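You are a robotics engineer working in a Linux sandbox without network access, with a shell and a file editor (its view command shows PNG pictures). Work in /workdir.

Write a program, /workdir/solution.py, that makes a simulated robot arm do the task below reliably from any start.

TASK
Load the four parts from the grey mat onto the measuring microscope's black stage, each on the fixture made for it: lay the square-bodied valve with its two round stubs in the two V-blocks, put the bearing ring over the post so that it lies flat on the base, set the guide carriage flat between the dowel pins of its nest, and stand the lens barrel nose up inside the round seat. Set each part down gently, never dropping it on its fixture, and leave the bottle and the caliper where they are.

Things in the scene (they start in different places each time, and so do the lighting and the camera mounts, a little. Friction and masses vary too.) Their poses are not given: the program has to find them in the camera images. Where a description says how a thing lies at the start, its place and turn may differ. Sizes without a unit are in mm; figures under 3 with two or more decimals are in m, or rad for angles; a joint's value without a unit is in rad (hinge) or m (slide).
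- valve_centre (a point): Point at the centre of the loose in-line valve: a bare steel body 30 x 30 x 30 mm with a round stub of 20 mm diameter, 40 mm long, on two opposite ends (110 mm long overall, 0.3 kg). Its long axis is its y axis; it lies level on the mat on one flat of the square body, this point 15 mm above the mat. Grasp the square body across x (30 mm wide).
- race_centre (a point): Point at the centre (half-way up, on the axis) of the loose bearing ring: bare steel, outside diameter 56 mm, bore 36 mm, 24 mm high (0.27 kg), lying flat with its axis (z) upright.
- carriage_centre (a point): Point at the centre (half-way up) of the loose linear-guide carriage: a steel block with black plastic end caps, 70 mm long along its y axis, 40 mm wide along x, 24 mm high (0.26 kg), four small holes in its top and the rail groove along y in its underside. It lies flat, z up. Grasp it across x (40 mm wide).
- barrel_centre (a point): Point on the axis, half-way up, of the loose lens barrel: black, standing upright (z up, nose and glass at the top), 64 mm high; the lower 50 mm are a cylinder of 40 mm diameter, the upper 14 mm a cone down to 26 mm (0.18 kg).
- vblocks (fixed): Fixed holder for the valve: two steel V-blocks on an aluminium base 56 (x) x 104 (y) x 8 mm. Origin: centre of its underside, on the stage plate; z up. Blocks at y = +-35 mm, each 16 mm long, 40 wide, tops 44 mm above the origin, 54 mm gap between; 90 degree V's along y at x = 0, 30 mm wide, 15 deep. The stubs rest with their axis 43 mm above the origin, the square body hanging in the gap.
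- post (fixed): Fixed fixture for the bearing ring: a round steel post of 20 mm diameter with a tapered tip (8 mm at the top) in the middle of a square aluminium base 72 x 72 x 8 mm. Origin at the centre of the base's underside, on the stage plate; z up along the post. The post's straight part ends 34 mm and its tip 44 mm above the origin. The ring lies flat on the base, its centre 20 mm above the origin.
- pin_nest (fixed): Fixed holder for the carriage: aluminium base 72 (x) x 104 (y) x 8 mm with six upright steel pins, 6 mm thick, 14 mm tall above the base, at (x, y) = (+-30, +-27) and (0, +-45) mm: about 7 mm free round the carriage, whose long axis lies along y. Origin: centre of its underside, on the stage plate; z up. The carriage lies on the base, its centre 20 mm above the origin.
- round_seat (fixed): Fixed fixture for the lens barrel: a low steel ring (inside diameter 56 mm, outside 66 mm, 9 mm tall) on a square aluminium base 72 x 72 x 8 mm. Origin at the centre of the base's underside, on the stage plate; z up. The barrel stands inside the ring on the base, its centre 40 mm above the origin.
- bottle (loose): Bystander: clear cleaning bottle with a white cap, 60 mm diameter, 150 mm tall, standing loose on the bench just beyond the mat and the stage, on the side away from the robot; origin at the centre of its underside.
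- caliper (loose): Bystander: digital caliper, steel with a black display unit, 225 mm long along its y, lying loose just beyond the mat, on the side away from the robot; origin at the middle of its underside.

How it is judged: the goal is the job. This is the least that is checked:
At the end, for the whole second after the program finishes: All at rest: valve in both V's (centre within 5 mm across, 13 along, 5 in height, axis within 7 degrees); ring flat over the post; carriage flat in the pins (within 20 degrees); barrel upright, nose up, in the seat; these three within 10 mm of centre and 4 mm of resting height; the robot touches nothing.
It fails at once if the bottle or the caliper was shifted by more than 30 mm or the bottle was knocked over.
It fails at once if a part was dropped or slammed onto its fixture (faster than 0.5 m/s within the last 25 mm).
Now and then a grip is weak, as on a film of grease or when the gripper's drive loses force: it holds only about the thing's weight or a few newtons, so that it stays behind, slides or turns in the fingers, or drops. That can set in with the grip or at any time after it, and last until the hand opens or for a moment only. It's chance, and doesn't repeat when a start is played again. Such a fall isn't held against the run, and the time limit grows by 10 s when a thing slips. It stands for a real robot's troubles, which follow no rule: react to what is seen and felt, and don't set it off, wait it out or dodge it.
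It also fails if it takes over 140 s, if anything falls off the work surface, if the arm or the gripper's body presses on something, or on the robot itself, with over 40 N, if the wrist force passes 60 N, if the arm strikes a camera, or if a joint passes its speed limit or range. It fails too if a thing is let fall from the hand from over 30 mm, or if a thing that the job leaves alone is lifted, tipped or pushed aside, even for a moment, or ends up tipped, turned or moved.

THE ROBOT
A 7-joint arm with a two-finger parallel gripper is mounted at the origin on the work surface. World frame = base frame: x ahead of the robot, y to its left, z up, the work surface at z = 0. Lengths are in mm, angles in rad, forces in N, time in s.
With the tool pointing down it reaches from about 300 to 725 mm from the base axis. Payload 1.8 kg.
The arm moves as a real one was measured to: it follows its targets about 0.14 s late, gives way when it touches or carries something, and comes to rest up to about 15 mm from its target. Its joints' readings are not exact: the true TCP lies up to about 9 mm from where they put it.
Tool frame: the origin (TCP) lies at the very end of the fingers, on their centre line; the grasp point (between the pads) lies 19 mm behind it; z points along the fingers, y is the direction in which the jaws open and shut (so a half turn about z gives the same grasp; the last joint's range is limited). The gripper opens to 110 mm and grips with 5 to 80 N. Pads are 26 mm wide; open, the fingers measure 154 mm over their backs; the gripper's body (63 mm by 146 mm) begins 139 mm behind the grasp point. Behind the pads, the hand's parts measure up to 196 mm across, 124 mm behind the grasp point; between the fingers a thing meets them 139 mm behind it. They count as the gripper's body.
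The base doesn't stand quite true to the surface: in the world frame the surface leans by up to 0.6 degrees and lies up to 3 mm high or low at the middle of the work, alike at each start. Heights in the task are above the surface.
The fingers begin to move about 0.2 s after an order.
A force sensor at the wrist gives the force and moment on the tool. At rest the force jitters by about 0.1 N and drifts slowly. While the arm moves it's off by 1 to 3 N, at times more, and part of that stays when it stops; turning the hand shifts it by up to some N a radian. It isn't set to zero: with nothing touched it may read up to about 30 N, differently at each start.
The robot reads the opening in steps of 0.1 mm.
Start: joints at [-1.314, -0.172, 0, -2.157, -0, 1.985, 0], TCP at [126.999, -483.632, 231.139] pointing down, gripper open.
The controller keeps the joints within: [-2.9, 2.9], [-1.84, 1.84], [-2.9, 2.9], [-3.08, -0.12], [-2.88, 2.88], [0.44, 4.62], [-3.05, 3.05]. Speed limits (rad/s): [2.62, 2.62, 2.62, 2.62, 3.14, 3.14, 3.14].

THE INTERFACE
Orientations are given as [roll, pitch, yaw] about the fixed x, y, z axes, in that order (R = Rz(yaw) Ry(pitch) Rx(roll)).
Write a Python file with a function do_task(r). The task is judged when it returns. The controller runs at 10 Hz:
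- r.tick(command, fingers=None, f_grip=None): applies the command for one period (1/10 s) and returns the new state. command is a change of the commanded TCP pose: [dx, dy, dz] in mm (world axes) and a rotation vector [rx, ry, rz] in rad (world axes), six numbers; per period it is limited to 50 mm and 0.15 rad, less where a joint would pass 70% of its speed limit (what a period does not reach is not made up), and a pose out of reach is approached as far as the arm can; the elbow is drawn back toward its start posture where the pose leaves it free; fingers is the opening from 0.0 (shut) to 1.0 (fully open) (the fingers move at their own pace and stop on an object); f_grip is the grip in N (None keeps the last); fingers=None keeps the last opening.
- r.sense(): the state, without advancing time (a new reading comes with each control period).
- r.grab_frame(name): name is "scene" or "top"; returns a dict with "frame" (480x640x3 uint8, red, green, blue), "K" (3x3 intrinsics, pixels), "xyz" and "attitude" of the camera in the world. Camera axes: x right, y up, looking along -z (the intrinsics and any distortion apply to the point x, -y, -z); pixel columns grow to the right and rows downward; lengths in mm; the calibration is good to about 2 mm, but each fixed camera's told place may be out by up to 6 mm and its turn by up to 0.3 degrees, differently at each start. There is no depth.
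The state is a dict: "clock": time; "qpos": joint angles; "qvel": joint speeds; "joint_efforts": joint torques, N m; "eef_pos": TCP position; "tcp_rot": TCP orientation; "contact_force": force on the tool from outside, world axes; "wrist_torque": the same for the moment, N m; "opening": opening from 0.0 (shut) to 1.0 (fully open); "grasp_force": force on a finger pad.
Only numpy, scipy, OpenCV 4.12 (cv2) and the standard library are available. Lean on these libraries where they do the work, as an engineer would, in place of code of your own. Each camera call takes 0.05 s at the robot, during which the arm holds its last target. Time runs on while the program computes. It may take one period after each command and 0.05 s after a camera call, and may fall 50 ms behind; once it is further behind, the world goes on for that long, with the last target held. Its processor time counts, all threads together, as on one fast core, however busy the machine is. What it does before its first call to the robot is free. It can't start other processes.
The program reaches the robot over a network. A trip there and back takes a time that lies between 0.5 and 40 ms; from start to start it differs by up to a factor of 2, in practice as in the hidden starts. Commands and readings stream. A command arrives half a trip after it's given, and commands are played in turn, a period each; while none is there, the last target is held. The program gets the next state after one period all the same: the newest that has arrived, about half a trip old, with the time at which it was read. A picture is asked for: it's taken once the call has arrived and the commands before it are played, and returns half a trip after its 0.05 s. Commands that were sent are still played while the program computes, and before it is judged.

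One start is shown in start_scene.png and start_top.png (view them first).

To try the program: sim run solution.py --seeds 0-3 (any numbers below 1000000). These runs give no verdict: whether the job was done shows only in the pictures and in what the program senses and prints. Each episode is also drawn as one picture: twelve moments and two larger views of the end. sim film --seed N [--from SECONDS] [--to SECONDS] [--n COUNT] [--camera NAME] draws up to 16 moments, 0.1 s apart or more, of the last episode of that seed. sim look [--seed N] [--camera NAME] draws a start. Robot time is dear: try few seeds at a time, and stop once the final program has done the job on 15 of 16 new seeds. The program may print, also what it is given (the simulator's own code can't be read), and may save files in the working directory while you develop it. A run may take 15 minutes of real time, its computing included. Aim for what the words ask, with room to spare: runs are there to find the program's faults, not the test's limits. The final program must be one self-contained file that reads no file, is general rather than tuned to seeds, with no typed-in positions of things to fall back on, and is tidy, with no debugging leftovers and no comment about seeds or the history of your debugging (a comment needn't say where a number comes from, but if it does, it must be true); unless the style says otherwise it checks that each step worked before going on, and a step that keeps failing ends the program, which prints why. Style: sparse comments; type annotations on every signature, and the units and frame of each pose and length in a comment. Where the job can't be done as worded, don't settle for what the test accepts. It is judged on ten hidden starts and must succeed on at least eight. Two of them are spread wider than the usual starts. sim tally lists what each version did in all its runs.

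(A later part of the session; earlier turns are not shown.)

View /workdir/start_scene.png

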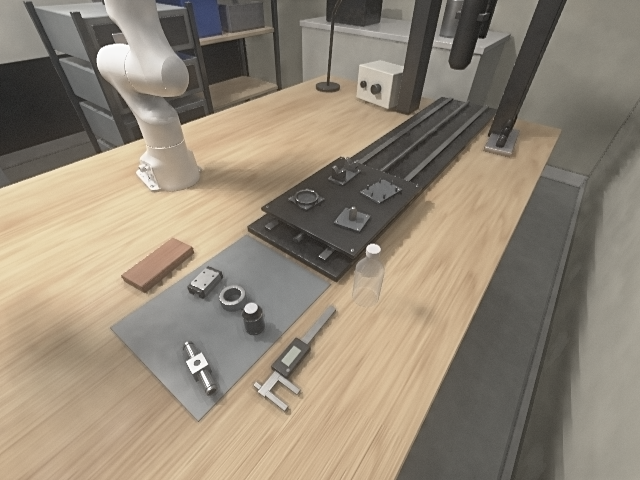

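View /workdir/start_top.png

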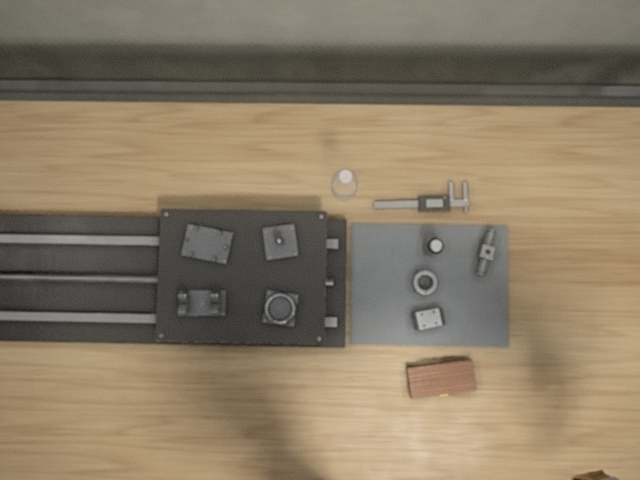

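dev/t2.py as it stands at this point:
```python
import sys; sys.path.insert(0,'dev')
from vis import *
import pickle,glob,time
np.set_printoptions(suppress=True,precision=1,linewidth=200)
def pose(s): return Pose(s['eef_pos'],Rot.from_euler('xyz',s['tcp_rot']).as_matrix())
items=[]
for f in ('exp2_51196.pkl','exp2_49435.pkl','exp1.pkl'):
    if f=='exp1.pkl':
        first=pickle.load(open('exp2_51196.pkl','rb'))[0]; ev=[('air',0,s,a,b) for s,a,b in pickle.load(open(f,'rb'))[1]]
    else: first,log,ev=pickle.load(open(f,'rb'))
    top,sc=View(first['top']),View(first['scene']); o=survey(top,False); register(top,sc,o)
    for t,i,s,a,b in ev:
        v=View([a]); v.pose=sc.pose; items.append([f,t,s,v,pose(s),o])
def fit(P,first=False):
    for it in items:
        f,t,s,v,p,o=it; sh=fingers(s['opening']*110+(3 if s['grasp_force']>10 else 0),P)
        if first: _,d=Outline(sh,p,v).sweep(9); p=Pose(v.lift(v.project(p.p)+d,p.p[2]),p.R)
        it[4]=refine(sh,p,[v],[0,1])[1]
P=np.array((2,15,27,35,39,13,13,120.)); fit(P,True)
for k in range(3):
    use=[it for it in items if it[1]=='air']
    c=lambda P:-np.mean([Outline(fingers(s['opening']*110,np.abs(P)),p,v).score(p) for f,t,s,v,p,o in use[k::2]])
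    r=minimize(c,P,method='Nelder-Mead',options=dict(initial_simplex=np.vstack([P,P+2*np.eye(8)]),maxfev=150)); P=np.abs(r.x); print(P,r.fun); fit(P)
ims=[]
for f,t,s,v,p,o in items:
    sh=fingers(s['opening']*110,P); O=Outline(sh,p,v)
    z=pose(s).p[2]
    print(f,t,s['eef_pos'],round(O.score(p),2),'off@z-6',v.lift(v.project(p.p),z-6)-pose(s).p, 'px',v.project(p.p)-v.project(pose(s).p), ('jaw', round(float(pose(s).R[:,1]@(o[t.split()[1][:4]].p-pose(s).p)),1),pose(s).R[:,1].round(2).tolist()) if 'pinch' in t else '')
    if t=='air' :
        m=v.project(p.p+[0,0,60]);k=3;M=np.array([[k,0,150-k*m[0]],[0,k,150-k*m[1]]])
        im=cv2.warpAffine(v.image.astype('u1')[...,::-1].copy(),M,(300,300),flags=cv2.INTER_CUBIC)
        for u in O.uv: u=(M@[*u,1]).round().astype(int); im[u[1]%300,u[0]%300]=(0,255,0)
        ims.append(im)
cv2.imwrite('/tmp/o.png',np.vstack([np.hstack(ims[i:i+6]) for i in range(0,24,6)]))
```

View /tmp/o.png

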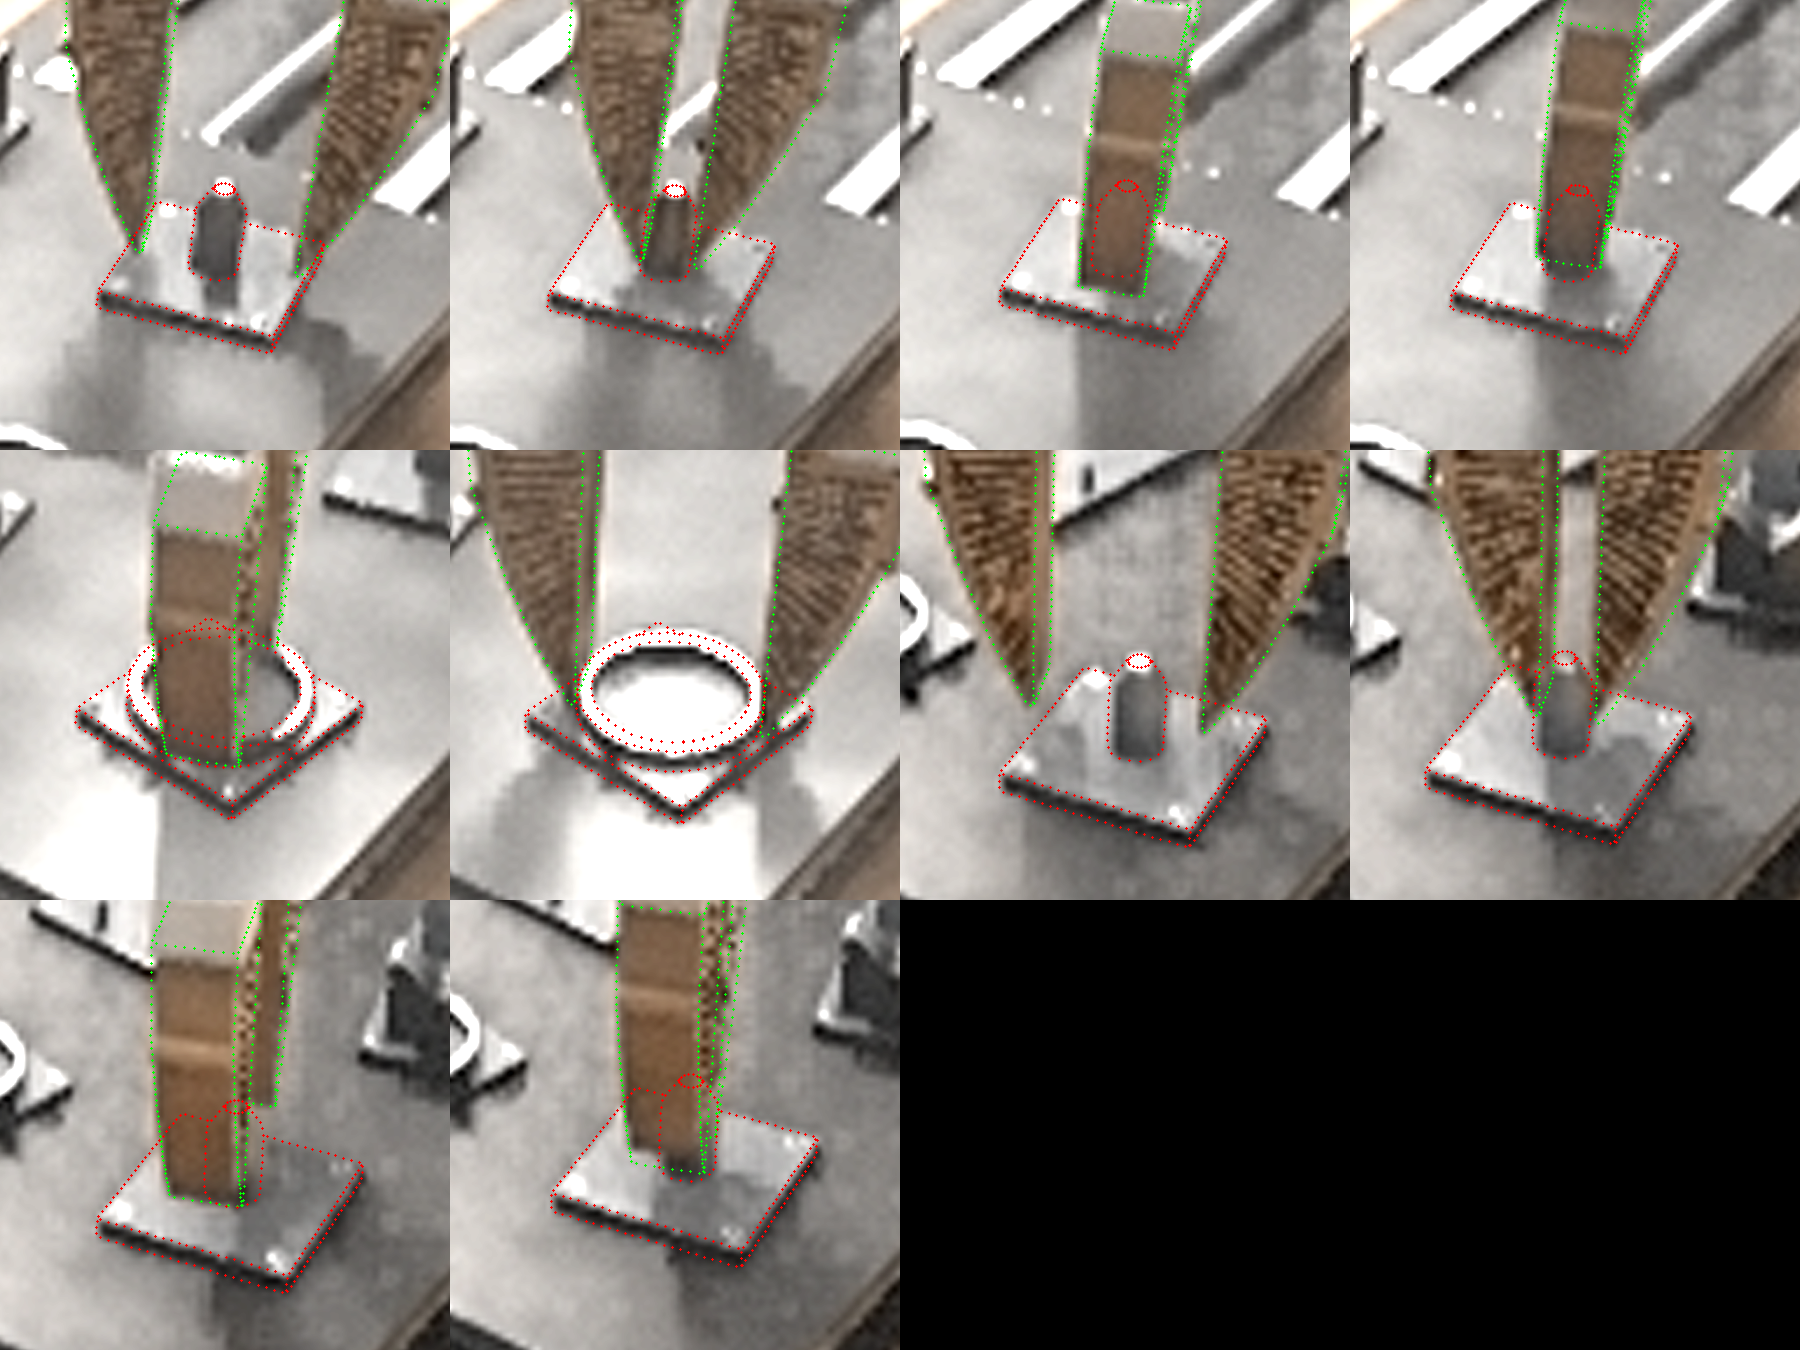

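```bash
cd /workdir; cat > solution.py <<'E'
"""Load four parts from the mat onto their fixtures on the microscope stage.

Things are found by fitting edge models to both cameras. The arm's readings are tied to the
cameras by touching the mat and the stage and by watching the fingers. Each part is lowered until
it is felt to rest, and is then checked in the pictures.

Lengths are in mm, angles in rad, forces in N. "Bench frame" is the world frame as the registered
cameras see it, with the bench at z = 0. "Tool frame" has its origin at the TCP.
"""
from collections import deque
from collections.abc import Callable, Iterator, Sequence
from dataclasses import dataclass
from typing import Any

import cv2
import numpy as np
from scipy.optimize import least_squares, minimize
from scipy.spatial import ConvexHull
from scipy.spatial.transform import Rotation

cv2.setNumThreads(1)
Array = np.ndarray

UP = np.array([0.0, 0.0, 1.0])
MAT_TOP = 2.0  # mm above the bench
STAGE_TOP = 62.5  # mm above the bench, before the cameras refine it
FULL_OPENING = 110.0  # mm
GRIP = 30.0  # N
SQUEEZE = 4.0  # mm by which the opening reads short of a gripped part's width
HEADROOM = 22.0  # mm kept above whatever is passed over
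MAX_TRIES = 5


class Failure(Exception):
    """The job cannot go on."""


class Setback(Exception):
    """A step went wrong and may be tried again after a fresh look."""


# ---------------------------------------------------------------- geometry

@dataclass(frozen=True)
class Pose:
    p: Array  # mm; bench frame unless said otherwise
    R: Array  # 3 x 3, the body's axes in that frame

    def apply(self, points: Array) -> Array:
        return points @ self.R.T + self.p

    def inverse(self) -> "Pose":
        return Pose(-self.p @ self.R, self.R.T)

    def __matmul__(self, other: "Pose") -> "Pose":
        return Pose(self.apply(other.p), self.R @ other.R)

    def raised(self, dz: float) -> "Pose":  # mm
        return Pose(self.p + dz * UP, self.R)


def turn(rotvec: Sequence[float] | Array) -> Array:
    return cv2.Rodrigues(np.asarray(rotvec, float))[0]


def turn_between(start: Array, end: Array) -> Array:
    return Rotation.from_matrix(end @ start.T).as_rotvec()


def yaws(span: float, step: float) -> list[Array]:  # degrees
    return [turn(UP * a) for a in np.radians(np.arange(0, span, step))]


def unit(v: Array) -> Array:
    return v / np.linalg.norm(v, axis=-1, keepdims=True)


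def tool_axes(jaw: Array, approach: Array) -> Array:
    return np.column_stack([np.cross(jaw, approach), jaw, approach])


# Corners of convex solids: mm, in the frame of the thing that they make up.
def box(width: float, length: float, z0: float, z1: float) -> Array:
    return np.array([[x * width / 2, y * length / 2, z]
                     for x in (-1, 1) for y in (-1, 1) for z in (z0, z1)])


def lathe(profile: Sequence[tuple[float, float]], sides: int = 24) -> Array:  # (radius, z)
    a = np.arange(sides) * 2 * np.pi / sides
    return np.vstack([np.c_[r * np.cos(a), r * np.sin(a), np.full(sides, z)] for r, z in profile])


def rod(radius: float, z0: float, z1: float, sides: int = 24) -> Array:
    return lathe([(radius, z0), (radius, z1)], sides)


class Shape:
    """A union of convex solids with points along its edges (mm, own frame)."""

    def __init__(self, solids: Sequence[Array], spacing: float = 3.0) -> None:
        rows, planes = [], []
        for corners in solids:
            hull = ConvexHull(corners)
            planes.append(np.unique(hull.equations.round(5), axis=0))
            for face, k in zip(*np.nonzero(hull.neighbors > np.arange(hull.nsimplex)[:, None])):
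                n1, n2 = hull.equations[[face, hull.neighbors[face, k]], :3]
                a, b = corners[hull.simplices[face, [k - 1, k - 2]]]
                length = np.linalg.norm(b - a)
                if n1 @ n2 < 0.9999 and length > 0.5:
                    n = max(1, round(length / spacing))
                    at = a + np.outer(np.arange(n) + 0.5, b - a) / n
                    rows.append(np.c_[at, np.tile(np.r_[(b - a) / n, n1, n2], (n, 1))])
        self.points, self.steps, self.normal1, self.normal2 = np.hsplit(np.vstack(rows), 4)
        self.crease = (self.normal1 * self.normal2).sum(1) < 0.85
        self.planes = np.vstack(planes)
        self.starts = np.cumsum([0] + [len(p) for p in planes[:-1]])
        self.corners = np.vstack(solids)

    def distance(self, points: Array) -> float:
        """A lower bound on the distance to the nearest point, negative if one is inside."""
        gaps = points @ self.planes[:, :3].T + self.planes[:, 3]
        return float(np.maximum.reduceat(gaps, self.starts, axis=1).min())

    def hides(self, points: Array, eye: Array) -> Array:
        rates = unit(eye - points) @ self.planes[:, :3].T + 1e-9
        hits = -(points @ self.planes[:, :3].T + self.planes[:, 3] + 0.3) / rates
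        enter = np.maximum.reduceat(np.where(rates < 0, hits, 0), self.starts, axis=1)
        leave = np.minimum.reduceat(np.where(rates > 0, hits, 1e6), self.starts, axis=1)
        return (np.maximum(enter, 0) < leave).any(1)

    def visible(self, eye: Array) -> Array:
        rays = eye - self.points
        front1, front2 = (rays * self.normal1).sum(1) > 0, (rays * self.normal2).sum(1) > 0
        index = np.flatnonzero((front1 != front2) | (front1 & self.crease))
        return index[~self.hides(self.points[index], eye)]


Body = tuple[Shape, Pose]

# (distance behind the TCP, thickness) of a finger, mm
FINGER = np.array([(0, 2), (25, 15), (55, 27), (85, 37), (119.5, 38.5)])


def finger_shape(gap: float) -> Shape:  # mm, tool frame
    return Shape([np.array([[x, side * (gap / 2 + y), -depth] for depth, thick in FINGER
                            for y in (0, thick) for x in (-12.7, 12.7)]) for side in (-1, 1)])


def hand_points(gap: float) -> Array:  # mm, tool frame
    fingers = [[x, side * (gap / 2 + y), -depth] for depth in range(0, 144, 7)
               for y in (0, np.interp(depth, *FINGER.T) + 4 * (depth > 100))
               for x in (-13, -4, 4, 13) for side in (-1, 1)]
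    body = [[x, y, z] for x in (-32, 0, 32) for y in range(-98, 99, 14) for z in (-143, -200)]
    return np.array(fingers + body, float)


MAT = Shape([box(280, 366, -0.1, 0)], 6)
STAGE_SCREWS = Shape([rod(5, 0, 1, 12) + [x, y, 0] for x in (-137, 137) for y in (-177, 177)])
STAGE = Shape([box(300, 380, -STAGE_TOP, 0)], 50)
SLIDE = Shape([box(300, 800, 0, 45) + [0, 595, 0]], 50)  # the stage's bed, in the mat's frame
BEYOND_MAT = Shape([box(150, 450, 0, 20) + [220, -30, 0]], 50)  # where the caliper lies, likewise
BEFORE_MAT = Shape([box(100, 250, 0, 28) + [-205, 0, 0]], 50)  # a wooden case, likewise
BOTTLE = Shape([lathe([(30, 0), (30, 105), (14, 130)]), rod(15, 130, 150)])


@dataclass(frozen=True, eq=False)
class Part:
    name: str
    shape: Shape  # origin at the part's centre
    fixture: Shape  # origin at the centre of the fixture's underside
    fixture_symmetry: float  # degrees
    round: bool
    width: float  # mm between the pads
    reach: float  # mm by which the fingertips pass the part's centre
    rest: float  # mm from the fixture's origin up to the seated part's centre
    guide: float  # mm above the seated height at which the part enters the fixture
    play: tuple[float, float]  # mm that a seated part may be off centre, fixture's x and y
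    tumbles: tuple[tuple[float, float, float], ...] = ()  # turns into its other ways of lying


QUARTER = np.pi / 2
PINS = [(x, y, 0) for x in (-30, 30) for y in (-27, 27)] + [(0, 45, 0), (0, -45, 0)]
V_HALF = [(0, 8), (20, 8), (20, 44), (15, 44), (0, 29)]  # x, z

RING = Part(
    "ring", Shape([rod(28, -12, 12), rod(18, 12, 12.1)]),
    Shape([box(72, 72, 0, 8), lathe([(10, 8), (10, 34), (4, 44)], 16)]),
    90, True, 56, 8, 20, 36, (9, 9), ((QUARTER, 0, 0),))
VALVE = Part(
    "valve", Shape([box(30, 30, -15, 15), rod(10, -55, 55) @ turn([QUARTER, 0, 0]),
                    rod(5, 15, 15.1, 16)]),
    Shape([box(56, 104, 0, 8)] + [np.array([[side * x, y + dy, z] for x, z in V_HALF
                                            for dy in (-8, 8)], float)
                                  for side in (-1, 1) for y in (-35, 35)]),
    180, False, 30, 11, 43, 16, (4, 12))
CARRIAGE = Part(
    "carriage", Shape([box(40, 52, -12, 12), box(39, 70, -11.5, 11)]
                      + [rod(2.5, 12, 12.1, 8) + [x, y, 0] for x in (-13, 13) for y in (-14, 14)]),
    Shape([box(72, 104, 0, 8)] + [rod(3, 8, 22, 12) + pin for pin in PINS]),
    180, False, 40, 8, 20, 14, (8, 8), ((0, QUARTER, 0), (0, -QUARTER, 0), (0, np.pi, 0)))
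BARREL = Part(
    "barrel", Shape([lathe([(20, -32), (20, 18), (13, 32)])]),
    Shape([box(72, 72, 0, 8), rod(33, 8, 17), rod(28, 17, 17.1)]),
    90, True, 40, 16, 40, 9, (9, 9), ((QUARTER, 0, 0), (-QUARTER, 0, 0)))
PARTS = (RING, VALVE, CARRIAGE, BARREL)


def underside(part: Part, R: Array) -> float:
    """How far (mm) the part, so turned, reaches below its centre."""
    return float(-(part.shape.corners @ R[2]).min())


# ---------------------------------------------------------------- vision

class View:
    """A picture, reduced to the strength and doubled angle of its edges, and its camera."""

    def __init__(self, robot: Any, name: str, pose: Pose | None = None, frames: int = 1) -> None:
        shots = [robot.grab_frame(name) for _ in range(frames)]
        self.K = np.asarray(shots[0]["K"], float)
        axes = Rotation.from_euler("xyz", shots[0]["attitude"]).as_matrix() * [1, -1, -1]
        self.pose = pose or Pose(np.asarray(shots[0]["xyz"], float), axes)
        image = np.mean([shot["frame"] for shot in shots], axis=0, dtype=np.float32)
        image = cv2.GaussianBlur(cv2.log(image + 40), (0, 0), 0.6)
        gx, gy = (cv2.Scharr(image, -1, *order, scale=1 / 32) for order in ((1, 0), (0, 1)))
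        grey = np.full((1, 3), 1 / 3)
        c, s = cv2.transform(gx * gx - gy * gy, grey), cv2.transform(2 * gx * gy, grey)
        strength = np.sqrt(cv2.magnitude(c, s)) + 1e-6
        self.edges = cv2.merge([c, s]) / (strength * (strength + 0.06))[..., None]

    def project(self, points: Array) -> Array:
        h = (points - self.pose.p) @ self.pose.R @ self.K.T
        return h[..., :2] / h[..., 2:]

    def lift(self, pixel: Array, z: float) -> Array:
        """The point at height z (mm, bench frame) that a pixel shows."""
        ray = self.pose.R @ np.linalg.solve(self.K, np.r_[pixel, 1.0])
        return self.pose.p + ray * (z - self.pose.p[2]) / ray[2]


class Outline:
    """The edges that a shape near a given pose shows in a view."""

    def __init__(self, shape: Shape, pose: Pose, view: View, covers: Sequence[Body] = ()) -> None:
        index = shape.visible(pose.inverse().apply(view.pose.p))
        for cover, at in covers:
            hidden = cover.hides((at.inverse() @ pose).apply(shape.points[index]),
                                 at.inverse().apply(view.pose.p))
            if not hidden.all():
                index = index[~hidden]
        self.view, self.pose, self.points = view, pose, shape.points[index]
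        self.pixels = view.project(pose.apply(self.points))
        du, dv = (view.project(pose.apply(self.points + shape.steps[index])) - self.pixels).T
        length = np.hypot(du, dv) + 1e-6
        self.weights = np.c_[dv * dv - du * du, -2 * du * dv] / (length * length.sum())[:, None]

    def score(self, pose: Pose) -> float:
        pixels = self.view.project(pose.apply(self.points)).astype(np.float32)
        seen = cv2.remap(self.view.edges, pixels[None], None, cv2.INTER_CUBIC)[0]
        return float((seen * self.weights).sum())

    def sweep(self, reach: int | Array) -> tuple[float, Pose]:
        """Slide the outline by up to `reach` pixels, at the same height, to where it fits best."""
        reach = np.broadcast_to(reach, 2).astype(int)
        cells = np.round(self.pixels).astype(int)
        corner, size = cells.min(0), np.ptp(cells, axis=0) + 1
        template = np.zeros((size[1], size[0], 2), np.float32)
        np.add.at(template, tuple((cells - corner).T[::-1]), self.weights)
        window = cv2.warpAffine(self.view.edges, np.c_[np.eye(2), reach - corner],
                                tuple(size + 2 * reach), flags=cv2.INTER_NEAREST)
        _, score, _, at = cv2.minMaxLoc(cv2.matchTemplate(window, template, cv2.TM_CCORR))
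        pixel = self.view.project(self.pose.p) + at - reach
        return score, Pose(self.view.lift(pixel, self.pose.p[2]), self.pose.R)


Fit = tuple[float, Pose]
SLIDING, PLANAR, FREE = np.eye(6)[:2], np.eye(6)[[0, 1, 5]], np.eye(6)


def best(fits: Sequence[Fit]) -> Fit:
    return max(fits, key=lambda fit: fit[0])


def refine(shape: Shape, pose: Pose, views: Sequence[View], freedom: Array = PLANAR,
           covers: Sequence[Body] = ()) -> Fit:
    """Climb to the best fit along the rows of `freedom` (shift and turn, bench frame)."""
    outlines = [Outline(shape, pose, view, covers) for view in views]

    def moved(x: Array) -> Pose:
        twist = x @ freedom
        return Pose(pose.p + twist[:3], turn(twist[3:] / 35) @ pose.R)

    def cost(x: Array) -> float:
        trial = moved(x)
        return -sum(outline.score(trial) for outline in outlines) / len(outlines)

    simplex = np.vstack([np.zeros(len(freedom)), 1.5 * np.eye(len(freedom))])
    result = minimize(cost, simplex[0], method="Nelder-Mead",
                      options={"initial_simplex": simplex, "xatol": 0.15, "fatol": 1e-3})
    return -result.fun, moved(result.x)


def search(shape: Shape, turns: Sequence[Array], centre: Array, half: Sequence[float], view: View,
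           avoid: Sequence[Array] = (), keep: int = 4, tile: float = 150) -> list[Pose]:
    """The best distinct poses within `half` of `centre`, clear of `avoid` (mm, bench frame)."""
    counts = np.ceil(2 * np.array(half) / tile).astype(int)
    size = 2 * np.array(half) / counts
    fits = []
    for cell in np.ndindex(*counts):
        middle = centre + np.r_[(np.array(cell) + 0.5) * size - half, 0]
        reach = np.ptp(view.project(middle + box(*size, 0, 0)), axis=0) / 2 + 1
        fits += [Outline(shape, Pose(middle, R), view).sweep(reach) for R in turns]
    found: list[Pose] = []
    for _, pose in sorted(fits, key=lambda fit: -fit[0]):
        if (all(np.linalg.norm((pose.p - point)[:2]) > 40 for point in avoid)
                and all(np.abs(pose.apply(shape.corners) - other.apply(shape.corners)).max() > 7
                        for other in found)):
            found.append(pose)
            if len(found) == keep:
                break
    return found


class Scene:
    """What the cameras know: every pose is in the bench frame (mm)."""

    def __init__(self, robot: Any) -> None:
        self.robot = robot
        self.top, self.side = View(robot, "top", frames=2), View(robot, "scene", frames=2)
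        self.first_edges = self.top.edges
        self.parts: dict[Part, Pose] = {}
        self.fixtures: dict[Part, Pose] = {}
        self.clarity: dict[Part, float] = {}

        below = self.top.lift(self.top.K[:2, 2], STAGE_TOP)
        self.stage = self.find("stage", STAGE_SCREWS, [turn(UP * a) for a in (-0.01, 0, 0.01)],
                               below, (250, 450), [self.top])
        self.mat = self.find("mat", MAT, [self.stage.R], np.r_[self.stage.p[:2] - [0, 475], MAT_TOP],
                             (60, 170), [self.top])
        self.find_all([self.top])
        self.register()
        self.find_all([self.top, self.side])
        self.bottle = self.find("bottle", BOTTLE, [np.eye(3)], self.mat.apply(np.array([240, 200, -MAT_TOP])),
                                (100, 200), [self.top, self.side], floor=0.12)
        for part, pose in self.parts.items():
            self.clarity[part] = refine(part.shape, pose, [self.top, self.side])[0]

    def find(self, name: str, shape: Shape, turns: Sequence[Array], centre: Array,
             half: Sequence[float], views: Sequence[View], avoid: Sequence[Array] = (),
             floor: float = 0.2) -> Pose:
        freedom = PLANAR if len(turns) > 1 or shape is MAT else SLIDING
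        fits = [refine(shape, pose, views, freedom)
                for pose in search(shape, turns, centre, half, self.top, avoid)]
        if not fits or best(fits)[0] < floor:
            raise Failure(f"cannot find the {name}")
        return best(fits)[1]

    def find_all(self, views: Sequence[View]) -> None:
        """Find the parts and the fixtures, the most distinct ones first."""
        taken: list[Array] = []
        for part in PARTS:
            centre = self.mat.p + UP * underside(part, np.eye(3))
            self.parts[part] = self.find(part.name, part.shape, yaws(1 if part.round else 180, 6),
                                         centre, (140, 185), views, taken)
            taken.append(self.parts[part].p)
        for part in (BARREL, RING, CARRIAGE, VALVE):
            self.fixtures[part] = self.find(f"{part.name}'s fixture", part.fixture,
                                            yaws(part.fixture_symmetry, 6), self.stage.p,
                                            (115, 145), views, taken)
            taken.append(self.fixtures[part].p)

    def register(self) -> None:
        """Correct both cameras' poses, and the stage's height, until the two views agree."""
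        top, side = self.top, self.side
        told = top.pose, side.pose
        marks = []
        for shape, pose, on_stage in ([(p.shape, self.parts[p], 0) for p in PARTS]
                                      + [(p.fixture, self.fixtures[p], 1) for p in PARTS]):
            _, seen = refine(shape, Outline(shape, pose, side).sweep(11)[1], [side], SLIDING)
            marks.append((top.project(pose.p), side.project(seen.p), pose.p[2], on_stage))
        # Spreads of each camera's place and turn, the bench's height and lean, the stage's height.
        spread = np.r_[np.tile(np.repeat([3.5, 0.003], 3), 2), 2, 0.005, 0.005, 1]

        def residuals(x: Array) -> Array:
            e = x * spread
            lean = turn([e[13], e[14], 0])
            bench = Pose(self.mat.p - lean @ self.mat.p + e[12] * UP, lean)
            top.pose = bench @ Pose(told[0].p + e[0:3], turn(e[3:6]) @ told[0].R)
            side.pose = bench @ Pose(told[1].p + e[6:9], turn(e[9:12]) @ told[1].R)
            misses = [side.project(top.lift(a, z + e[15] * on_stage)) - b for a, b, z, on_stage in marks]
            return np.r_[np.ravel(misses) / 0.4, x]

        pixels = top.project(self.mat.p), top.project(self.stage.p)
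        x = least_squares(residuals, np.zeros(len(spread)), loss="soft_l1").x
        if np.median(np.abs(residuals(x)[:-len(x)])) > 3:
            raise Failure("the two cameras disagree about the scene")
        self.mat = Pose(top.lift(pixels[0], MAT_TOP), self.mat.R)
        self.stage = Pose(top.lift(pixels[1], STAGE_TOP + x[15] * spread[15]), self.stage.R)

    def seat(self, part: Part) -> Pose:
        return self.fixtures[part].raised(part.rest)

    def seated(self, part: Part) -> bool:
        off = self.seat(part).inverse() @ self.parts[part]
        aligned = off.R[2, 2] > np.cos(0.17)
        if part is VALVE:
            aligned = abs(off.R[1, 1]) > np.cos(0.1)
        elif part is CARRIAGE:
            aligned = aligned and abs(off.R[1, 1]) > np.cos(0.3)
        return bool(aligned and abs(off.p[2]) < 4 and (np.abs(off.p[:2]) < part.play).all())

    def obstacles(self, but: Part | None = None) -> list[Body]:
        return ([(STAGE, self.stage), (BOTTLE, self.bottle)]
                + [(shape, self.mat) for shape in (SLIDE, BEYOND_MAT, BEFORE_MAT)]
                + [(part.fixture, pose) for part, pose in self.fixtures.items()]
                + [(part.shape, pose) for part, pose in self.parts.items() if part is not but])

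    def free_spot(self, but: Part | None = None) -> Array:
        """The point on the mat (mm, bench frame) with the most room around it."""
        grid = self.mat.apply(np.array([[x, y, 0] for x in range(-80, 81, 20)
                                        for y in range(-120, 81, 20)], float))
        others = np.array([pose.p for part, pose in self.parts.items() if part is not but])
        room = np.linalg.norm(grid[:, None, :2] - others[:, :2], axis=2).min(1)
        return grid[np.argmax(np.minimum(room, 140) - 0.1 * np.linalg.norm(grid - self.mat.p, axis=1))]

    def update(self) -> None:
        """Look again for every part, first where it should be. The arm must be out of the way."""
        self.top = View(self.robot, "top", self.top.pose, 2)
        self.side = View(self.robot, "scene", self.side.pose)
        for part in PARTS:
            score, pose = self.track(part, self.parts[part])
            if score < 0.75 * self.clarity[part]:
                score, pose = best([(score, pose), self.hunt(part)])
            if score < 0.45 * self.clarity[part]:
                raise Failure(f"cannot see the {part.name} any more")
            self.parts[part] = pose

    def covers(self, point: Array) -> list[Body]:
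        return [(part.fixture, pose) for part, pose in self.fixtures.items()
                if np.linalg.norm(pose.p - point) < 80]

    def track(self, part: Part, pose: Pose) -> Fit:
        views, covers = [self.top, self.side], self.covers(pose.p)
        starts = [pose] + [Outline(part.shape, pose, view, covers).sweep(4)[1] for view in views]
        level = best([refine(part.shape, start, views, PLANAR, covers) for start in starts])
        askew = refine(part.shape, level[1], views, FREE, covers)
        return askew if askew[0] > 1.15 * level[0] else level

    def hunt(self, part: Part) -> Fit:
        return 0.0, self.parts[part]


# ---------------------------------------------------------------- arm

class HandEye:
    """Gaussian-process estimate of what to add to a TCP reading to get the bench frame (mm)."""

    def __init__(self) -> None:
        self.rows = np.zeros((0, 8))  # reading, direction, offset along it, its uncertainty
        self.weights = np.zeros((0, 3))

    @staticmethod
    def kernel(a: Array, b: Array) -> Array:
        return 6.0 ** 2 + 3.0 ** 2 * np.exp(-((a - b) ** 2).sum(-1) / (2 * 300.0 ** 2))

    def observe(self, reading: Array, direction: Array, offset: float, sigma: float) -> None:
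        self.rows = np.vstack([self.rows, np.r_[reading, direction, offset, sigma]])
        at, along, offsets, sigmas = np.hsplit(self.rows, [3, 6, 7])
        gram = self.kernel(at[:, None], at) * (along @ along.T) + np.diagflat(sigmas ** 2)
        self.weights = np.linalg.solve(gram, offsets) * along

    def offset(self, reading: Array) -> Array:
        return self.kernel(reading, self.rows[:, :3]) @ self.weights


class Arm:
    """Leads the TCP through bench-frame poses, trimming away the arm's sag and stiction."""

    TRAVEL = np.full(6, 0.15)
    ALIGN = np.full(6, 0.3)
    # Trimming the orientation makes the TCP wander, so it is left alone near things.
    FINE = np.array([0.35, 0.35, 0.25, 0, 0, 0.2])
    FEEL = np.array([0.35, 0.35, 0, 0, 0, 0.2])
    HOLD = np.zeros(6)

    def __init__(self, robot: Any) -> None:
        self.robot = robot
        self.state = robot.sense()
        self.hand_eye = HandEye()
        self.goal = self.sent = self.reading()
        self.goals = deque([self.goal] * 3, maxlen=3)  # the arm runs two periods behind
        self.forces = deque([self.state["contact_force"][2]], maxlen=4)
        self.trim = np.zeros(6)
        self.gap = FULL_OPENING  # mm, as ordered
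        self.held: float | None = None  # mm of opening with a part in the fingers

    def reading(self) -> Pose:  # robot's base frame
        return Pose(np.asarray(self.state["eef_pos"], float),
                    Rotation.from_euler("xyz", self.state["tcp_rot"]).as_matrix())

    def pose(self) -> Pose:
        reading = self.reading()
        return Pose(reading.p + self.hand_eye.offset(reading.p), reading.R)

    def opening(self) -> float:  # mm
        return self.state["opening"] * FULL_OPENING

    def error(self) -> Array:
        now = self.pose()
        return np.r_[self.goals[0].p - now.p, turn_between(now.R, self.goals[0].R)]

    def step(self, goal: Pose, gains: Array) -> None:
        self.goal = goal
        self.goals.append(goal)
        order = Pose(goal.p - self.hand_eye.offset(goal.p) + self.trim[:3], turn(self.trim[3:]) @ goal.R)
        change = np.r_[order.p - self.sent.p, turn_between(self.sent.R, order.R)]
        self.state = self.robot.tick(change, fingers=self.gap / FULL_OPENING, f_grip=GRIP)
        self.sent = order
        self.forces.append(self.state["contact_force"][2])
        limit = np.repeat([6.0, 0.03], 3)
        self.trim += gains * np.clip(self.error(), -limit, limit)
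        if self.held is not None and self.opening() < self.held - 8:
            self.held = None
            raise Setback("it slipped out of the fingers")

    def wait(self, periods: int, gains: Array = HOLD) -> None:
        for _ in range(periods):
            self.step(self.goal, gains)

    def settle(self, gains: Array, tolerance: float = 1.2, periods: int = 10) -> None:  # mm
        self.wait(2, gains)
        for _ in range(periods):
            self.wait(1, gains)
            if np.abs(self.error()[:3] * (gains[:3] > 0)).max() < tolerance:
                return

    def route(self, points: Sequence[Array], R: Array, speed: float) -> Iterator[Pose]:
        """Poses, one a period, from the present goal through `points`, at up to `speed` mm/s."""
        start = self.goal
        path = np.array([start.p, *points])
        along = np.r_[0, np.cumsum(np.linalg.norm(np.diff(path, axis=0), axis=1))]
        swing = swing_between(start, Pose(path[-1], R))
        seconds = max(1.5 * along[-1] / speed, np.sqrt(along[-1] / 200), swing(1)[1] / 0.85, 0.2)
        for u in np.linspace(0, 1, int(np.ceil(10 * seconds)) + 1)[1:]:
            u = u * u * (3 - 2 * u)
            yield Pose(np.array([np.interp(u * along[-1], along, axis) for axis in path.T]), swing(u)[0])

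    def move(self, points: Sequence[Array], R: Array, speed: float = 380, gains: Array = TRAVEL) -> None:
        for goal in self.route(points, R, speed):
            self.step(goal, gains)

    def rise(self, z: float) -> None:  # mm, bench frame
        if z > self.goal.p[2]:
            self.move([np.r_[self.goal.p[:2], z]], self.goal.R, 200)

    def approach(self, target: Pose, speed: float = 110) -> bool:  # mm/s
        """Go down to the target; False if something is in the way."""
        free = np.mean(self.forces)
        for goal in self.route([target.p], target.R, speed):
            self.step(goal, self.FINE)
            if self.forces[-1] - free > 7:
                self.relax()
                return False
        return True

    def feel_down(self, floor: float) -> float | None:
        """Go down gently until something is felt; its TCP height, or None (mm, bench frame)."""
        free = np.mean(self.forces)
        while self.pose().p[2] > floor and self.goal.p[2] > floor - 25:
            self.step(self.goal.raised(-2.2), self.FEEL)
            if self.forces[-1] - free > 3:
                self.wait(2)
                if self.forces[-1] - free > 2.5:
                    height = self.pose().p[2]
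                    self.relax()
                    return height
        return None

    def relax(self) -> None:
        self.goal = Pose(np.r_[self.goal.p[:2], self.pose().p[2] - 1], self.goal.R)
        self.wait(2)

    def set_gap(self, gap: float) -> None:  # mm
        self.held = None
        self.gap = gap
        self.wait(4)


def wrist_twist(pose: Pose) -> float:
    """About the last joint's angle with the tool at this pose."""
    outward = np.arctan2(pose.p[1], pose.p[0])
    upright = Rotation.align_vectors(-UP, pose.R[:, 2])[0].apply(pose.R[:, 0])
    return float((outward - np.arctan2(upright[1], upright[0]) + np.pi) % (2 * np.pi) - np.pi)


def swing_between(start: Pose, end: Pose) -> Callable[[float], tuple[Array, float]]:
    """Orientation and angle gone at a share of the way, never passing the last joint's stop."""
    def split(pose: Pose) -> Array:
        lean = Rotation.align_vectors(pose.R[:, 2], -UP)[0].as_rotvec()
        return np.r_[lean[:2], np.arctan2(pose.p[1], pose.p[0]) - wrist_twist(pose)]

    a, b = split(start), split(end)

    def at(share: float) -> tuple[Array, float]:
        x, y, yaw = a + share * (b - a)
        return turn([x, y, 0]) @ turn(UP * yaw) * [1, -1, -1], share * float(np.linalg.norm(b - a))

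    return at


# ---------------------------------------------------------------- planning

def clearance(hand: Array, obstacles: Sequence[Body]) -> float:  # mm, bench frame
    return min(shape.distance(pose.inverse().apply(hand)) for shape, pose in obstacles)


def skyline(start: Array, end: Array, radius: float, hang: float, obstacles: Sequence[Body]) -> Array:
    """Low way over the obstacles for a load `radius` wide that hangs `hang` below the TCP (mm)."""
    shares = np.linspace(0, 1, 25)
    line = start[:2] + np.outer(shares, (end - start)[:2])
    heights = np.full(len(shares), MAT_TOP)
    for shape, pose in obstacles:
        corners = pose.apply(shape.corners)
        footprint = cv2.convexHull(corners[:, :2].astype(np.float32))
        near = [cv2.pointPolygonTest(footprint, tuple(point), True) > -radius for point in line]
        heights[near] = np.maximum(heights[near], corners[:, 2].max())
    heights += HEADROOM + hang
    heights[[0, -1]] = np.maximum(heights[[0, -1]], [start[2], end[2]])
    hull = ConvexHull(np.c_[np.r_[shares, 0, 1], np.r_[heights, -1, -1]]).vertices
    return np.c_[line, heights][np.sort(hull[hull < len(shares)])]


@dataclass(frozen=True)
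class Plan:
    part: Part
    grasp: Pose  # the TCP in the part's frame, mm
    gap: float  # mm of opening on the way down
    target: Pose  # where the part is to go, bench frame
    merit: float


def plan_load(scene: Scene, part: Part, hand: Pose) -> Plan:
    """The grasp with the most room at the part and at its fixture, and little turning."""
    pose, seat = scene.parts[part], scene.seat(part)
    obstacles = scene.obstacles(part)
    near = [body for body in obstacles if body[0] is not STAGE or pose.p[2] < STAGE_TOP]
    near = [body for body in near if clearance(pose.p[None], [body]) < 110 and
            not (body[0] is SLIDE and pose.p[2] > 30)]
    plans = []
    for spin in yaws(360, 15 if part.round else 180):
        grasp = Pose(-part.reach * UP, tool_axes(spin[:, 0], -UP))
        pick = pose @ grasp
        if abs(wrist_twist(pick)) > 2.4:
            continue
        room, gap = max((min(clearance(pick.apply(hand_points(part.width + 2 * m)), near) if near else m, m),
                         part.width + 2 * m) for m in (5, 8, 12))
        for back in yaws(360, 30 if part.round else 180):
            target = Pose(seat.p, seat.R @ back)
            place = target @ grasp
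            if abs(wrist_twist(place)) > 2.4:
                continue
            turning = abs(wrist_twist(pick) - wrist_twist(hand)) + abs(wrist_twist(place) - wrist_twist(pick))
            edge_on = sum(abs(at.R[:2, 1] @ unit((at.p - scene.side.pose.p)[:2])) for at in (pick, place))
            plans.append(Plan(part, grasp, gap, target, room - 0.5 * turning - 1.5 * edge_on))
    return max(plans, key=lambda plan: plan.merit)


# ---------------------------------------------------------------- the job

class Job:
    def __init__(self, robot: Any) -> None:
        self.robot = robot
        self.arm = Arm(robot)
        self.scene = Scene(robot)

    def say(self, text: str) -> None:
        print(f"{self.arm.state['clock']:6.1f} s  {text}")

    def travel(self, target: Pose, load: Part | None = None, hang: float = 0.0) -> None:
        """Go up, over and stop above the target; `hang` is the load's depth below the TCP (mm)."""
        way = skyline(self.arm.goal.p, target.p, 80, hang, self.scene.obstacles(load))
        self.arm.rise(way[0, 2])
        self.arm.move(way[1:], target.R)
        self.arm.wait(3, Arm.ALIGN)

    def sight_fingers(self, reach: int = 3, covers: Sequence[Body] = ()) -> View:
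        """Refine the hand-eye offset from the fingers' place in the scene camera."""
        arm = self.arm
        view = View(self.robot, "scene", self.scene.side.pose)
        shape = finger_shape(arm.opening() + (SQUEEZE if arm.held else 0))
        _, rough = Outline(shape, arm.pose(), view, covers).sweep(reach)
        score, seen = refine(shape, rough, [view], SLIDING, covers)
        if score > 0.3:
            ray = unit(seen.p - view.pose.p)
            across = unit(np.cross(ray, UP))
            side_on = abs(across @ seen.R[:, 1]) > 0.5
            reading = arm.reading().p
            for direction, sigma in ((across, 1.2), (np.cross(across, ray), 1.2 if side_on else 4.0)):
                arm.hand_eye.observe(reading, direction, direction @ (seen.p - reading), sigma)
        return view

    def touch_off(self, spot: Array) -> None:
        """Tie the arm's readings to a bare spot of a surface (mm, bench frame)."""
        arm = self.arm
        jaw = unit(np.cross(spot - self.scene.side.pose.p, UP))
        hover = min((Pose(spot + 55 * UP, tool_axes(sign * jaw, -UP)) for sign in (1, -1)),
                    key=lambda pose: abs(wrist_twist(pose)))
        arm.gap = 24
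        self.travel(hover)
        known = len(arm.hand_eye.rows)
        self.sight_fingers(9)
        if not arm.approach(Pose(spot + 17 * UP, hover.R)):
            raise Failure("the fingers met something on the way to a bare surface")
        arm.wait(4, Arm.FEEL)
        if arm.feel_down(spot[2] - 20) is None:
            raise Failure("felt no surface where the cameras show one")
        arm.hand_eye.observe(arm.reading().p, UP, spot[2] - arm.reading().p[2], 0.5)
        self.sight_fingers(5)
        if len(arm.hand_eye.rows) < known + 3:
            raise Failure("cannot see the fingers in the scene camera")

    def stand_back(self) -> None:
        """Draw the hand in toward the base, out of both cameras' way, and look."""
        arm = self.arm
        point = np.array([335.0, np.clip(arm.goal.p[1], -60, 60), 170.0])
        twist = np.clip(wrist_twist(arm.goal), -1.5, 1.5)
        self.travel(Pose(point, turn(UP * (np.arctan2(point[1], point[0]) - twist)) * [1, -1, -1]))
        self.scene.update()

    def pick(self, plan: Plan) -> Pose:
        """Grip the part; returns its pose in the tool frame (mm)."""
        arm, part = self.arm, plan.part
        pose = self.scene.parts[part]
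        grip = pose @ plan.grasp
        arm.gap = plan.gap
        self.travel(grip.raised(55))
        self.sight_fingers()
        if not arm.approach(grip):
            raise Setback("the fingers met something on the way down")
        arm.settle(Arm.FINE, 1.5, 6)
        self.sight_fingers(covers=[(part.shape, pose)])
        arm.gap = part.width + 2
        arm.wait(1)
        arm.set_gap(0)
        arm.wait(1)
        if abs(arm.opening() + SQUEEZE - part.width) > 5:
            raise Setback(f"the fingers closed to {arm.opening():.0f} mm")
        arm.held = arm.opening()
        # The jaws centre the part and square it up; along the pads it stays where it lay.
        arm.goal = Pose(arm.pose().p, arm.goal.R)
        return Pose((arm.pose().inverse() @ pose).p * [1, 0, 1], plan.grasp.R.T)

    def place(self, plan: Plan, in_hand: Pose) -> None:
        arm, part = self.arm, plan.part
        tool = plan.target @ in_hand.inverse()
        self.travel(tool.raised(part.guide + 35), part, underside(part, plan.target.R) - part.reach)
        self.sight_fingers(covers=[(part.shape, arm.pose() @ in_hand)])
        height = None
        if arm.approach(tool.raised(part.guide + 6), 70):
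            arm.settle(Arm.FEEL)
            self.sight_fingers(covers=[(part.shape, arm.pose() @ in_hand)])
            height = arm.feel_down(tool.p[2] - 8)
        self.say(f"height {height - tool.p[2]:.1f} err {arm.error().round(2)} inhand {in_hand.p.round(1)} off {arm.hand_eye.offset(tool.p).round(1)}")
        self.scene.parts[part] = arm.pose() @ in_hand
        arm.set_gap(part.width + 14)

    def run(self) -> None:
        scene, arm = self.scene, self.arm
        self.touch_off(scene.stage.p)
        self.touch_off(scene.free_spot())
        tries = dict.fromkeys(PARTS, 0)
        while waiting := [part for part in PARTS if not scene.seated(part)]:
            plan = max((plan_load(scene, part, arm.goal) for part in waiting), key=lambda p: p.merit)
            tries[plan.part] += 1
            if tries[plan.part] > MAX_TRIES:
                raise Failure(f"the {plan.part.name} is not seated after {MAX_TRIES} tries")
            self.say(f"{plan.part.name} {plan.merit:.1f} {plan.gap}")
            try:
                self.place(plan, self.pick(plan))
            except Setback as setback:
                self.say(f"{plan.part.name}: {setback}")
                arm.set_gap(plan.gap)
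            self.stand_back()
            off = scene.seat(plan.part).inverse() @ scene.parts[plan.part]
            self.say(f"{plan.part.name} {scene.seated(plan.part)} {off.p.round(1)} {off.R[2].round(2)}")
        self.say("all four parts are seated")


def do_task(r: Any) -> None:
    try:
        Job(r).run()
    except Failure as failure:
        print(f"Stopped: {failure}.")
E
cat > dev/rec.py <<'E'

_orig=do_task
class Rec:
    def __init__(s,r): s.r=r; s.log=[]; s.job=None
    def sense(s): return s.r.sense()
    def tick(s,c,fingers=None,f_grip=None):
        st=s.r.tick(c,fingers=fingers,f_grip=f_grip); a=s.job.arm
        s.log.append(('t',st,a.goal.p,a.trim.copy(),a.error(),fingers)); return st
    def grab_frame(s,n):
        f=s.r.grab_frame(n); j=s.job
        ex=None if j is None else dict(tool=(j.arm.pose().p,j.arm.pose().R),state=j.arm.state,held=j.arm.held,parts={p.name:(q.p,q.R) for p,q in j.scene.parts.items()},extra=getattr(j,'extra',None))
        s.log.append(('f',n,f,ex)); return f
def do_task(r):
    import pickle,traceback,os
    np.set_printoptions(suppress=True,linewidth=200)
    rec=Rec(r)
    try:
        rec.job=Job(rec); globals().get('hook',lambda j:None)(rec.job); rec.job.run()
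    except Failure as f: print('Stopped',f)
    except Exception: traceback.print_exc(file=__import__('sys').stdout)
    finally:
        k=int(rec.log[0][2]['xyz'][0]*100); n=0
        while os.path.exists(f'/workdir/logs/{k}_{n}.pkl'): n+=1
        pickle.dump(rec.log,open(f'/workdir/logs/{k}_{n}.pkl','wb')); print('log',f'{k}_{n}')
E
cat > dev/t4.py <<'E'
import sys; sys.path.insert(0,'.')
from solution import *
import solution,pickle,glob,time
np.set_printoptions(suppress=True,precision=1,linewidth=200)
class Fake:
    def __init__(s,d): s.d=d; s.i=0
    def grab_frame(s,n): s.i+=1; return s.d[n][s.i%2]
for f in sorted(glob.glob('data/g*')):
    d=pickle.load(open(f,'rb')); t=time.process_time()
    sc=Scene(Fake(d)); t1=time.process_time()
    pl=[plan_load(sc,p,Pose(np.array([335,0,170.]),np.diag([1.,-1,-1]))) for p in PARTS]; t2=time.process_time()
    old={p:q.p for p,q in sc.parts.items()}; sc.update(); t3=time.process_time()
    print(f[5:9],np.array([t1-t,t2-t1,t3-t2]),sc.stage.p,sc.mat.p,sc.bottle.p,round(refine(BOTTLE,sc.bottle,[sc.top,sc.side],SLIDING)[0],2),[round(float(v),2) for v in sc.clarity.values()],np.array([p.merit for p in pl]),np.array([np.linalg.norm(old[p]-sc.parts[p].p) for p in PARTS]))
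E
mkdir -p logs; OMP_NUM_THREADS=1 python3 dev/t4.py
```

```text
g00_ [2.6 0.2 0.1] [539.6 174.4  62.3] [ 531.8 -242.3    2. ] [778.8 -43.5   0. ] 0.3 [0.71, 0.4, 0.48, 0.67] [11.   8.8 10.  10.9] [0.  0.  0.1 0.1]
g01_ [2.8 0.2 0.1] [524.9 175.2  62.2] [ 529.8 -232.9    2. ] [776.7 -52.6   0. ] 0.3 [0.72, 0.49, 0.56, 0.7] [ 9.2 10.3 10.2 11.2] [0.1 0.1 0.  2.7]
g02_ [2.6 0.1 0.1] [521.  246.1  62.1] [ 533.3 -235.1    2. ] [749.1 -17.7   0. ] 0.32 [0.63, 0.35, 0.45, 0.6] [10.9  8.9  8.9 10.7] [0.1 0.2 0.1 0.1]
g02_ [2.9 0.1 0.1] [525.2 194.1  62.2] [ 528.5 -234.9    2. ] [755.3  23.7   0. ] 0.34 [0.65, 0.42, 0.51, 0.63] [10.9  9.8 10.7 11.1] [0.  0.  0.  0.1]
g04_ [2.8 0.2 0.1] [527.9 243.8  62.1] [ 527.4 -235.9    2. ] [751.1 -19.9   0. ] 0.32 [0.61, 0.41, 0.48, 0.7] [11.2  9.9  9.2 11.1] [0.2 0.  0.1 0.3]
g05_ [2.8 0.2 0.1] [526.1 166.1  62.4] [ 525.5 -222.3    2. ] [782.6 -31.    0. ] 0.26 [0.7, 0.39, 0.54, 0.61] [11.   9.1 10.4 11.1] [0.1 0.1 0.1 0. ]
g06_ [2.8 0.2 0.1] [540.7 256.5  62.3] [ 532.6 -223.     2. ] [768.3 -44.8   0. ] 0.28 [0.7, 0.42, 0.54, 0.7] [10.6  9.2  9.6 11. ] [0.1 0.2 0.  0. ]
g07_ [2.8 0.2 0.1] [512.5 240.1  62.4] [ 530.9 -225.2    2. ] [737.  -29.5   0. ] 0.34 [0.6, 0.4, 0.51, 0.55] [10.2  8.8 10.4 11. ] [0.1 0.  0.  0.1]
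g08_ [2.8 0.2 0.1] [527.2 250.8  62.5] [ 532.  -232.8    2. ] [743.4 -57.8   0. ] 0.3 [0.63, 0.39, 0.54, 0.66] [10.9  9.7  9.4 11. ] [0.1 0.2 0.  0. ]
g09_ [2.6 0.2 0.1] [540.1 174.5  62.4] [ 534.4 -223.9    2. ] [771.  -27.6   0. ] 0.29 [0.64, 0.45, 0.5, 0.61] [11.1  8.7  9.9 11. ] [0.1 0.1 0.  0.1]
g10_ [2.7 0.2 0.1] [515.9 270.3  62.4] [ 532.6 -230.9    2. ] [758.2  -8.9   0. ] 0.32 [0.7, 0.37, 0.49, 0.64] [10.8  9.4  9.5 11. ] [0.2 0.3 0.1 0.1]
g11_ [2.8 0.2 0.1] [509.6 272.1  62.3] [ 525.1 -224.6    2. ] [746.8 -49.2   0. ] 0.29 [0.7, 0.45, 0.56, 0.6] [10.7  8.5  5.4 11. ] [0.  0.  0.1 0.1]
g12_ [2.8 0.2 0.1] [528.6 288.1  62.5] [ 532.1 -220.6    2. ] [740.3 -20.6   0. ] 0.28 [0.64, 0.43, 0.52, 0.63] [10.9  9.9  8.5 11. ] [0.2 0.1 0.  0.1]
g13_ [2.6 0.2 0.1] [509.7 213.4  62.1] [ 531.2 -232.6    2. ] [801.  -24.4   0. ] 0.31 [0.66, 0.39, 0.47, 0.68] [11.   2.6  3.5 11. ] [0.2 0.1 0.1 0.1]
g14_ [2.8 0.2 0.1] [518.  172.1  62.6] [ 530.1 -218.3    2. ] [749.9  14.2   0. ] 0.33 [0.6, 0.35, 0.46, 0.56] [11.   9.6  9.3 11. ] [0.1 0.3 0.1 0.2]
g15_ [2.7 0.2 0.1] [519.2 178.   62.8] [ 529.3 -223.4    2. ] [751.6 -65.    0. ] 0.32 [0.66, 0.38, 0.53, 0.6] [11.1  9.3  8.6 10.9] [0.1 0.  0.1 0. ]
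g16_ [2.6 0.2 0.1] [517.1 149.4  62.3] [ 533.5 -223.     2. ] [779.1 -29.    0. ] 0.28 [0.66, 0.39, 0.5, 0.61] [10.9 10.4 10.3 11.3] [0.1 0.9 0.1 0.2]
g17_ [2.8 0.2 0.1] [513.8 185.2  62.4] [ 530.7 -234.     2. ] [749.4  -9.4   0. ] 0.3 [0.61, 0.37, 0.49, 0.67] [10.8  2.1 10.3 11. ] [0.2 0.2 0.1 0.1]
```

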